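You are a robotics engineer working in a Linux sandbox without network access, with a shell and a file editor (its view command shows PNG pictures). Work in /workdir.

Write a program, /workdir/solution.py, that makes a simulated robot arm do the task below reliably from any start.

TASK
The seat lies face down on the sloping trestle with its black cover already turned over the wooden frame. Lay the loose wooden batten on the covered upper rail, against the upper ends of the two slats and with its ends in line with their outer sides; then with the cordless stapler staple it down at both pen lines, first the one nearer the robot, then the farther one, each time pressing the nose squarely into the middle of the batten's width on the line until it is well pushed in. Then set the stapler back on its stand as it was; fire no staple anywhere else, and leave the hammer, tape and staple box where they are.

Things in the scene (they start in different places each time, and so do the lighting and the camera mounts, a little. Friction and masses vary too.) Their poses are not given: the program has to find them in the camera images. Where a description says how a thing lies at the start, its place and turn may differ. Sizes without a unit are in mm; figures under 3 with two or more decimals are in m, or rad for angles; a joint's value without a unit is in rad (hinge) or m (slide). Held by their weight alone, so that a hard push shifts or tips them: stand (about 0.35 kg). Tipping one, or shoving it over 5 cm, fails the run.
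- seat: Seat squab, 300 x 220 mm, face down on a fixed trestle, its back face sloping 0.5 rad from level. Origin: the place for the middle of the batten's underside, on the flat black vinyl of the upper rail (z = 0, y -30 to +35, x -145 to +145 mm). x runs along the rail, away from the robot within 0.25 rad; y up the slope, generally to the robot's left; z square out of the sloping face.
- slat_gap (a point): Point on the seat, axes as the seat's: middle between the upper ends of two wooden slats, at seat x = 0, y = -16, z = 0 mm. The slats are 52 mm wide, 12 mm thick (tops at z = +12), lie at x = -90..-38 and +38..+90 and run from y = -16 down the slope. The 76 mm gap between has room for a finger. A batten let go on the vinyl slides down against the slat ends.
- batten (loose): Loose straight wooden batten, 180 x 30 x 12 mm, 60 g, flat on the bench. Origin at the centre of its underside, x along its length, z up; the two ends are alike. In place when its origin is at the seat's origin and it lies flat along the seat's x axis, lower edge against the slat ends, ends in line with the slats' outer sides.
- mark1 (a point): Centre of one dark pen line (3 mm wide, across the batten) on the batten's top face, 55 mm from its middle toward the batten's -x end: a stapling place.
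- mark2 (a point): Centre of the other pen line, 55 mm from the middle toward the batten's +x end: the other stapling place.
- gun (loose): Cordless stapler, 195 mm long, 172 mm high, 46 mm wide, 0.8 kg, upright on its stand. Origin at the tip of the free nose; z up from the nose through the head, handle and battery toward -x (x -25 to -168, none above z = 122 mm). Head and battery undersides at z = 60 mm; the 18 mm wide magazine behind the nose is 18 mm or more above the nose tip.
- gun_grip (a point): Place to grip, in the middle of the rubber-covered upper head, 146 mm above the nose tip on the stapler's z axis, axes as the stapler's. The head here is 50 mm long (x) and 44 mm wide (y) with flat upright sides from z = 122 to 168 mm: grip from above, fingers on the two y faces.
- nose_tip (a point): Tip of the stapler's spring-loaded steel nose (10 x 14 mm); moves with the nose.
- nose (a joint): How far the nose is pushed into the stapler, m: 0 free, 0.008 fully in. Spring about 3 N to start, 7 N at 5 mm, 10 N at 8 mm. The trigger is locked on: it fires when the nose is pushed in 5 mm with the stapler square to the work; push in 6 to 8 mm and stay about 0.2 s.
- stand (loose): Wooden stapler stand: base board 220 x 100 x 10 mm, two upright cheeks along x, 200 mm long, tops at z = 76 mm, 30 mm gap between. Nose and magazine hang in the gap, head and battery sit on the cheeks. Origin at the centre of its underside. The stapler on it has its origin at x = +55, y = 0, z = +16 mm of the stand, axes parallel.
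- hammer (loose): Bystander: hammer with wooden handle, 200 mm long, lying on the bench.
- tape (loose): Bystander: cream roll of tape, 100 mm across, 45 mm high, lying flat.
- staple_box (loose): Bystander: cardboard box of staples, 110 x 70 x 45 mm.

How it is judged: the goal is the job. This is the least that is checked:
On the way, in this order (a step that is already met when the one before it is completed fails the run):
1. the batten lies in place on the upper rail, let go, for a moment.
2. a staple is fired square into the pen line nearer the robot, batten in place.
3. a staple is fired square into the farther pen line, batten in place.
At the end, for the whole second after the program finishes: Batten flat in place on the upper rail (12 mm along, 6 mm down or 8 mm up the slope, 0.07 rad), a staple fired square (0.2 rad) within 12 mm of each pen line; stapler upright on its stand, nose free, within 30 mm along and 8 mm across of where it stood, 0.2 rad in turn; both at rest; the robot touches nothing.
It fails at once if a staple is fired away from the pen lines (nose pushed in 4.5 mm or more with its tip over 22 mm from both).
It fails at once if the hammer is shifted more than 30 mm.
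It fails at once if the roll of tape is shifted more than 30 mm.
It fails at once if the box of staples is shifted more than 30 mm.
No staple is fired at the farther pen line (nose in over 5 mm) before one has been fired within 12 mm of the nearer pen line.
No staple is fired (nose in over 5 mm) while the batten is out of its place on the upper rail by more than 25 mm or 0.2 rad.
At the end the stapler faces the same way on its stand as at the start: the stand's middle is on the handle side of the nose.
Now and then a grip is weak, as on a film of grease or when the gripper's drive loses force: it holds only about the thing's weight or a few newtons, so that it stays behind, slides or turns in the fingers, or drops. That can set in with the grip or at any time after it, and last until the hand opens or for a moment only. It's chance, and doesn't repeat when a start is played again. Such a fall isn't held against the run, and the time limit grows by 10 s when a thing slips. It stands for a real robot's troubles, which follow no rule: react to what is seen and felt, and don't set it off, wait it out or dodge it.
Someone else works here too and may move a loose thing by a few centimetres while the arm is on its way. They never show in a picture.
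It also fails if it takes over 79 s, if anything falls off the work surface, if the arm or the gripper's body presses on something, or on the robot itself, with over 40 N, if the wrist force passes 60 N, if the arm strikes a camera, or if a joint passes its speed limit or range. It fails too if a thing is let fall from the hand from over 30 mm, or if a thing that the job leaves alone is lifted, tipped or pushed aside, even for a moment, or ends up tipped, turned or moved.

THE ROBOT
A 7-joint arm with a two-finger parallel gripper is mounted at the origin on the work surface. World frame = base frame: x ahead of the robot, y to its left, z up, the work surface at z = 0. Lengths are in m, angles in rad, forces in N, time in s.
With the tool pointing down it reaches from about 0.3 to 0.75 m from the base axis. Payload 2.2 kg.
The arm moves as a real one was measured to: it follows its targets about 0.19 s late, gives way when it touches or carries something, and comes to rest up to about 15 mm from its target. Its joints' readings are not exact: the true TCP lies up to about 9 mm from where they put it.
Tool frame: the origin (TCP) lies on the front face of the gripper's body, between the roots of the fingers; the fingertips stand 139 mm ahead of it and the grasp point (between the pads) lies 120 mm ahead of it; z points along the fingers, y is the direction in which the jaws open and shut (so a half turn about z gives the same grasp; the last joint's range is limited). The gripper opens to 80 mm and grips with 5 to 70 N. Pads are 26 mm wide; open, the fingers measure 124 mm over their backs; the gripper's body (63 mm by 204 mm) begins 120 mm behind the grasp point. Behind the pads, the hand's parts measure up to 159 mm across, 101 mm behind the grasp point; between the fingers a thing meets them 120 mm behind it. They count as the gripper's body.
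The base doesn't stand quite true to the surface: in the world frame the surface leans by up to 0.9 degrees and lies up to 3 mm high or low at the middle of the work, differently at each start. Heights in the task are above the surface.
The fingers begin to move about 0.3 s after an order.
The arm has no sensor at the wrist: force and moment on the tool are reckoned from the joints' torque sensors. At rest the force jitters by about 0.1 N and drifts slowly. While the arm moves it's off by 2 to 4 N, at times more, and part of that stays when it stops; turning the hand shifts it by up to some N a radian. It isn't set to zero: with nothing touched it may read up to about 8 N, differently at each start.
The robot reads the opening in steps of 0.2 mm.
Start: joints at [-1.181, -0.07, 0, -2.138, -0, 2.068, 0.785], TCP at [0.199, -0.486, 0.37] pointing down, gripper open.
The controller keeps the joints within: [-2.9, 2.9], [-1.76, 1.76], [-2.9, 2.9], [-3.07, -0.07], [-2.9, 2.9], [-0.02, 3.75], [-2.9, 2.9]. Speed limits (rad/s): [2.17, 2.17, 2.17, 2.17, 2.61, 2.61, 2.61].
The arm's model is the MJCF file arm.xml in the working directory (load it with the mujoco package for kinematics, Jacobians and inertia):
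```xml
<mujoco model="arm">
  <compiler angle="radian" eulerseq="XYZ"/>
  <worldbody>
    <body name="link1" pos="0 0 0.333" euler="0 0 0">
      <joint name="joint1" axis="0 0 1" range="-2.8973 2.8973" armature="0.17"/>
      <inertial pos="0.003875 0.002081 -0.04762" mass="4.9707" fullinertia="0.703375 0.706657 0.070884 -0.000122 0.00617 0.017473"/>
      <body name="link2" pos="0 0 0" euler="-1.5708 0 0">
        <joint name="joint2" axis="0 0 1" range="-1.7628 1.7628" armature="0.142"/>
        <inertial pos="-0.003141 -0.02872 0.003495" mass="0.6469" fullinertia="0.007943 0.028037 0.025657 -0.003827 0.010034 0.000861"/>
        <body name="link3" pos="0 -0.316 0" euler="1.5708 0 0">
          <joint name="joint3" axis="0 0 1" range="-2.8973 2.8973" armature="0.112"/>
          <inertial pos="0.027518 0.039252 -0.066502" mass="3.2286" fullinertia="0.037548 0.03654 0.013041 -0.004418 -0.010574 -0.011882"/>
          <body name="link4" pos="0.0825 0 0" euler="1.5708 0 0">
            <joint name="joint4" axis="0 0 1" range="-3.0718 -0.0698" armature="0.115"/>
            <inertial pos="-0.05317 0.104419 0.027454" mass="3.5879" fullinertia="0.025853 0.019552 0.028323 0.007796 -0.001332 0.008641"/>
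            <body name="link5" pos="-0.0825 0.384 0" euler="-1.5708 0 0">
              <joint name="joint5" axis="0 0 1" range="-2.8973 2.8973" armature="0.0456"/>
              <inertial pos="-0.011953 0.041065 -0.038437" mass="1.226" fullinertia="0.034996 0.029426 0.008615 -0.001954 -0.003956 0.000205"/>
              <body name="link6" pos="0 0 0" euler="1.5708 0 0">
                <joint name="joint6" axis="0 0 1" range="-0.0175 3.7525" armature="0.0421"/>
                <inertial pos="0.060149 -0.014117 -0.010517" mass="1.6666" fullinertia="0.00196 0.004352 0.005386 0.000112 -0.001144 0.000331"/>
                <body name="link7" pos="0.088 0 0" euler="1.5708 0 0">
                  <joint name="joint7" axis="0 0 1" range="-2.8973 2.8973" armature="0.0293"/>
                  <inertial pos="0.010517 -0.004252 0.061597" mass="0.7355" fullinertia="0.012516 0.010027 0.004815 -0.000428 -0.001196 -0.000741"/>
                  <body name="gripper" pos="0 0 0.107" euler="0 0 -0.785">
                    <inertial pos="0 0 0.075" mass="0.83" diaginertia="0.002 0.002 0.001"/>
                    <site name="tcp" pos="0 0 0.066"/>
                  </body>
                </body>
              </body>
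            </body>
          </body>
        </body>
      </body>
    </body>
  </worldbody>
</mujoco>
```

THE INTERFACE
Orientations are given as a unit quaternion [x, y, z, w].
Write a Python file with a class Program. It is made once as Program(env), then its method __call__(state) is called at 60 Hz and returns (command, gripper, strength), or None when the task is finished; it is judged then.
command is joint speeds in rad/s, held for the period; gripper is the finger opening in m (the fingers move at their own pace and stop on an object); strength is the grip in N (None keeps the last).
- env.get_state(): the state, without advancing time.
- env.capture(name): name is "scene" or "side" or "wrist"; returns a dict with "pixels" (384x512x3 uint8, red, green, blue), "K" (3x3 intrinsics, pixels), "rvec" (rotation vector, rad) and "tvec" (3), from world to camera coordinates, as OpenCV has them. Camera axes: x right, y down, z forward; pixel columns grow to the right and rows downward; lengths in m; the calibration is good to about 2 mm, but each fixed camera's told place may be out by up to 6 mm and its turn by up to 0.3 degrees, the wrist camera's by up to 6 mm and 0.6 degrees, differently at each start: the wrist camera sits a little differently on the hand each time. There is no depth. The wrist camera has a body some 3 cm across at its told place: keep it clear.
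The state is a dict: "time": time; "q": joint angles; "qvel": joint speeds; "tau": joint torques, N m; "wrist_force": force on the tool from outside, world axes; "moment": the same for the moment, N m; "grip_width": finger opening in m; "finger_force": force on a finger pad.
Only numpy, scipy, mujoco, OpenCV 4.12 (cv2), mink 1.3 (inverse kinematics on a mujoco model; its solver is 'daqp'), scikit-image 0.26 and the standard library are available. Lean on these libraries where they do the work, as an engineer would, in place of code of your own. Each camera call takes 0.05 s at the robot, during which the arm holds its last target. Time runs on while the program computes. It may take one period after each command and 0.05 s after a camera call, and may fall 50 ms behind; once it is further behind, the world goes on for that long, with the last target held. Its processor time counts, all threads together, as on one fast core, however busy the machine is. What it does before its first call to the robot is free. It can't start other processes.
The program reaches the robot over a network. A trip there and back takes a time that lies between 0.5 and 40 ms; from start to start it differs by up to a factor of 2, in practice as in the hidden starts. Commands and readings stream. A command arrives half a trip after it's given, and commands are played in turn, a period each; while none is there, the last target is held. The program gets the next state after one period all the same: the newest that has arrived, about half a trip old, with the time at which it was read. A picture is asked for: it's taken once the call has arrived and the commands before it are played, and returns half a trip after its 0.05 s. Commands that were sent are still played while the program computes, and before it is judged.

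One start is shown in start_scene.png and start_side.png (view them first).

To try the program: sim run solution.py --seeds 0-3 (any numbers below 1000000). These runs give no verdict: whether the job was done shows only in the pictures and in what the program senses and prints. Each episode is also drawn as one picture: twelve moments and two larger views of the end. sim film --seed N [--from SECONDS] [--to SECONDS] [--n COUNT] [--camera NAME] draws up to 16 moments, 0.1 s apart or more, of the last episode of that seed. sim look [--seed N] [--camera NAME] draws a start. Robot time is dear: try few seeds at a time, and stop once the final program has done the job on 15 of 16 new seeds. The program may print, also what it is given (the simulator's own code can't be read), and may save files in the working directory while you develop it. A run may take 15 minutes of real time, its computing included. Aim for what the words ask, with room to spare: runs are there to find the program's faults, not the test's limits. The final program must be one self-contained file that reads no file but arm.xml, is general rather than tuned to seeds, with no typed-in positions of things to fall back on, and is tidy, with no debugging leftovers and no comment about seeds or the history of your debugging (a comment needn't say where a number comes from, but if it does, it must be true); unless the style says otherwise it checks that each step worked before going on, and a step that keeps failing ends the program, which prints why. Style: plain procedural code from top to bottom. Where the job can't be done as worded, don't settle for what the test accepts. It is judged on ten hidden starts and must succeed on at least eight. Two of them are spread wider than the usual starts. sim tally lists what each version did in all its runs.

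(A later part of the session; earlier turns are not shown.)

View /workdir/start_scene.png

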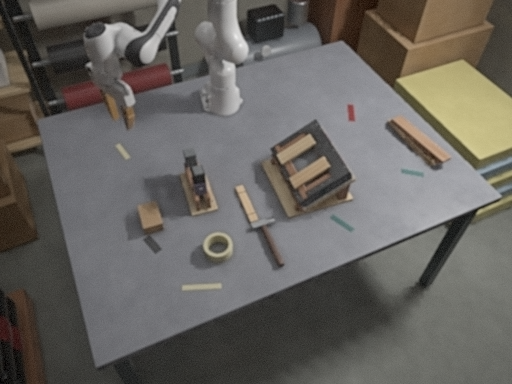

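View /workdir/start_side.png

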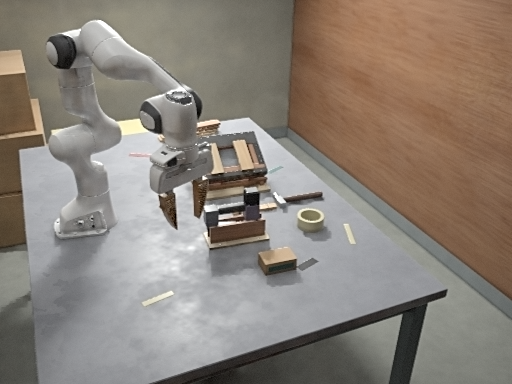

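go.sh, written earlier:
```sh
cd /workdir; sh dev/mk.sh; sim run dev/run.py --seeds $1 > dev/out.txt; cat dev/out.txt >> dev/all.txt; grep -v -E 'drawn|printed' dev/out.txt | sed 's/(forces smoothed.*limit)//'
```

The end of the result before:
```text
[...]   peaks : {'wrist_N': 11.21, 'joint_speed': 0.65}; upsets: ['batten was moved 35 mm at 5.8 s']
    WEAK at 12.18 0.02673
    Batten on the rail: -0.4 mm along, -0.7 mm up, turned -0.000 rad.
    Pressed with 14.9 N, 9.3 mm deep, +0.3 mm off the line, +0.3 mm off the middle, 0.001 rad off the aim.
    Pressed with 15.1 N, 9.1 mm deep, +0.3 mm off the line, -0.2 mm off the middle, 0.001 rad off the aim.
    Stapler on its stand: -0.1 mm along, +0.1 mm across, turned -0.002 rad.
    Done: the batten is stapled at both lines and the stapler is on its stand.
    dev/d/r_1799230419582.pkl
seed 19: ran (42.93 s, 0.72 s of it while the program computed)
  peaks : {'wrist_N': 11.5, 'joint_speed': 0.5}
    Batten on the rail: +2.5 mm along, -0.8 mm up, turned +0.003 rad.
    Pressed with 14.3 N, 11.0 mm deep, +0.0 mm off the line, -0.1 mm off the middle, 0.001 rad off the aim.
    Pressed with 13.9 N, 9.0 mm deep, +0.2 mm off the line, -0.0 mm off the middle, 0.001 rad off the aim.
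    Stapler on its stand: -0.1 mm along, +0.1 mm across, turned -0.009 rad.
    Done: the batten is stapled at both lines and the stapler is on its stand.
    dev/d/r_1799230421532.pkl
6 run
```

```bash
cd /workdir; sh dev/go.sh 107,111,121,122,132,145,146,154 | grep -v -E "Stapler on|Done"
```

```text
seed 107: ran (41.35 s, 0.71 s of it while the program computed)
  peaks : {'wrist_N': 11.26, 'joint_speed': 0.62}
    Batten on the rail: +1.9 mm along, -1.1 mm up, turned +0.000 rad.
    Pressed with 14.4 N, 10.0 mm deep, +0.1 mm off the line, -1.0 mm off the middle, 0.002 rad off the aim.
    Pressed with 14.5 N, 8.7 mm deep, +0.6 mm off the line, -0.7 mm off the middle, 0.001 rad off the aim.
    dev/d/r_1799230482555.pkl
seed 111: ran (40.98 s, 0.74 s of it while the program computed)
  peaks : {'wrist_N': 10.89, 'joint_speed': 0.65}
    Batten on the rail: +0.6 mm along, -0.8 mm up, turned -0.002 rad.
    Pressed with 14.3 N, 9.3 mm deep, -0.1 mm off the line, +0.2 mm off the middle, 0.001 rad off the aim.
    Pressed with 15.1 N, 11.5 mm deep, -0.2 mm off the line, +0.4 mm off the middle, 0.001 rad off the aim.
    dev/d/r_1799230482009.pkl
seed 121: ran (41.67 s, 0.82 s of it while the program computed)
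  peaks : {'wrist_N': 10.54, 'joint_speed': 0.56}; upsets: ['batten was moved 15 mm at 5.3 s']
    Batten on the rail: -0.0 mm along, -0.9 mm up, turned -0.003 rad.
    Pressed with 15.5 N, 8.0 mm deep, +0.5 mm off the line, +0.1 mm off the middle, 0.002 rad off the aim.
    Pressed with 14.4 N, 8.4 mm deep, +0.4 mm off the line, -0.7 mm off the middle, 0.001 rad off the aim.
    dev/d/r_1799230483994.pkl
seed 122: ran (44.65 s, 0.73 s of it while the program computed)
  peaks : {'wrist_N': 11.88, 'joint_speed': 0.64}; upsets: ['batten was moved 25 mm at 6.6 s']
    Batten on the rail: +1.0 mm along, -1.0 mm up, turned -0.000 rad.
    Pressed with 16.6 N, 11.4 mm deep, +0.3 mm off the line, -0.9 mm off the middle, 0.002 rad off the aim.
    Pressed with 14.6 N, 11.3 mm deep, -0.2 mm off the line, -0.2 mm off the middle, 0.001 rad off the aim.
    dev/d/r_1799230486336.pkl
seed 132: ran (49.48 s, 0.79 s of it while the program computed)
  peaks : {'wrist_N': 10.19, 'joint_speed': 0.46}
      ~grasp -0.035 -0.0 False 16
    Batten on the rail: -0.0 mm along, -0.8 mm up, turned +0.001 rad.
      ~gun 12 21.2 1.0 [ -2.7 -20.7   3.7]
    The grip on the stapler is weak: gripping again.
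    Pressed with 14.8 N, 9.3 mm deep, -0.1 mm off the line, +0.1 mm off the middle, 0.001 rad off the aim.
    Pressed with 14.6 N, 9.6 mm deep, -0.4 mm off the line, -0.6 mm off the middle, 0.002 rad off the aim.
    dev/d/r_1799230549527.pkl
seed 145: ran (42.82 s, 0.72 s of it while the program computed)
  peaks : {'wrist_N': 12.25, 'joint_speed': 0.51}
    Batten on the rail: -0.2 mm along, -0.5 mm up, turned -0.000 rad.
    Pressed with 16.6 N, 9.1 mm deep, +0.0 mm off the line, -0.3 mm off the middle, 0.001 rad off the aim.
    Pressed with 15.3 N, 9.0 mm deep, +0.4 mm off the line, +0.0 mm off the middle, 0.001 rad off the aim.
    dev/d/r_1799230526097.pkl
seed 146: ran (44.49 s, 0.84 s of it while the program computed)
  peaks : {'wrist_N': 10.8, 'joint_speed': 0.65}
    Batten on the rail: +0.4 mm along, -0.8 mm up, turned +0.001 rad.
      ~gun 13 25.6 0.97 [  8.3   0.1 -55.1]
      ~gun 14 26.7 0.98 [  9.2  -0.4 -62. ]
      ~gun 15 29.4 0.94 [  9.4   0.1 -62.8]
    Pressed with 15.0 N, 7.9 mm deep, +0.7 mm off the line, -0.7 mm off the middle, 0.002 rad off the aim.
      ~gun 16 31.0 0.99 [  9.3  -0.4 -62.9]
      ~gun 17 31.8 0.97 [  9.3  -0.4 -63.3]
      ~gun 18 34.6 0.97 [  9.5  -0.3 -65.2]
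    Pressed with 14.1 N, 9.4 mm deep, +0.1 mm off the line, -0.6 mm off the middle, 0.002 rad off the aim.
      ~gun 19 37.8 0.94 [ 10.1  -0.8 -74. ]
      ~gun 20 38.8 0.96 [  9.8  -1.  -72.9]
    dev/d/r_1799230534873.pkl
seed 154: ran (41.42 s, 1.1 s of it while the program computed)
  peaks : {'wrist_N': 11.1, 'joint_speed': 0.51}
    Batten on the rail: +1.5 mm along, -1.2 mm up, turned +0.001 rad.
    Pressed with 15.2 N, 8.4 mm deep, +1.0 mm off the line, -0.6 mm off the middle, 0.004 rad off the aim.
    Pressed with 15.0 N, 8.1 mm deep, -0.0 mm off the line, -0.2 mm off the middle, 0.001 rad off the aim.
    dev/d/r_1799230529908.pkl
8 run
```

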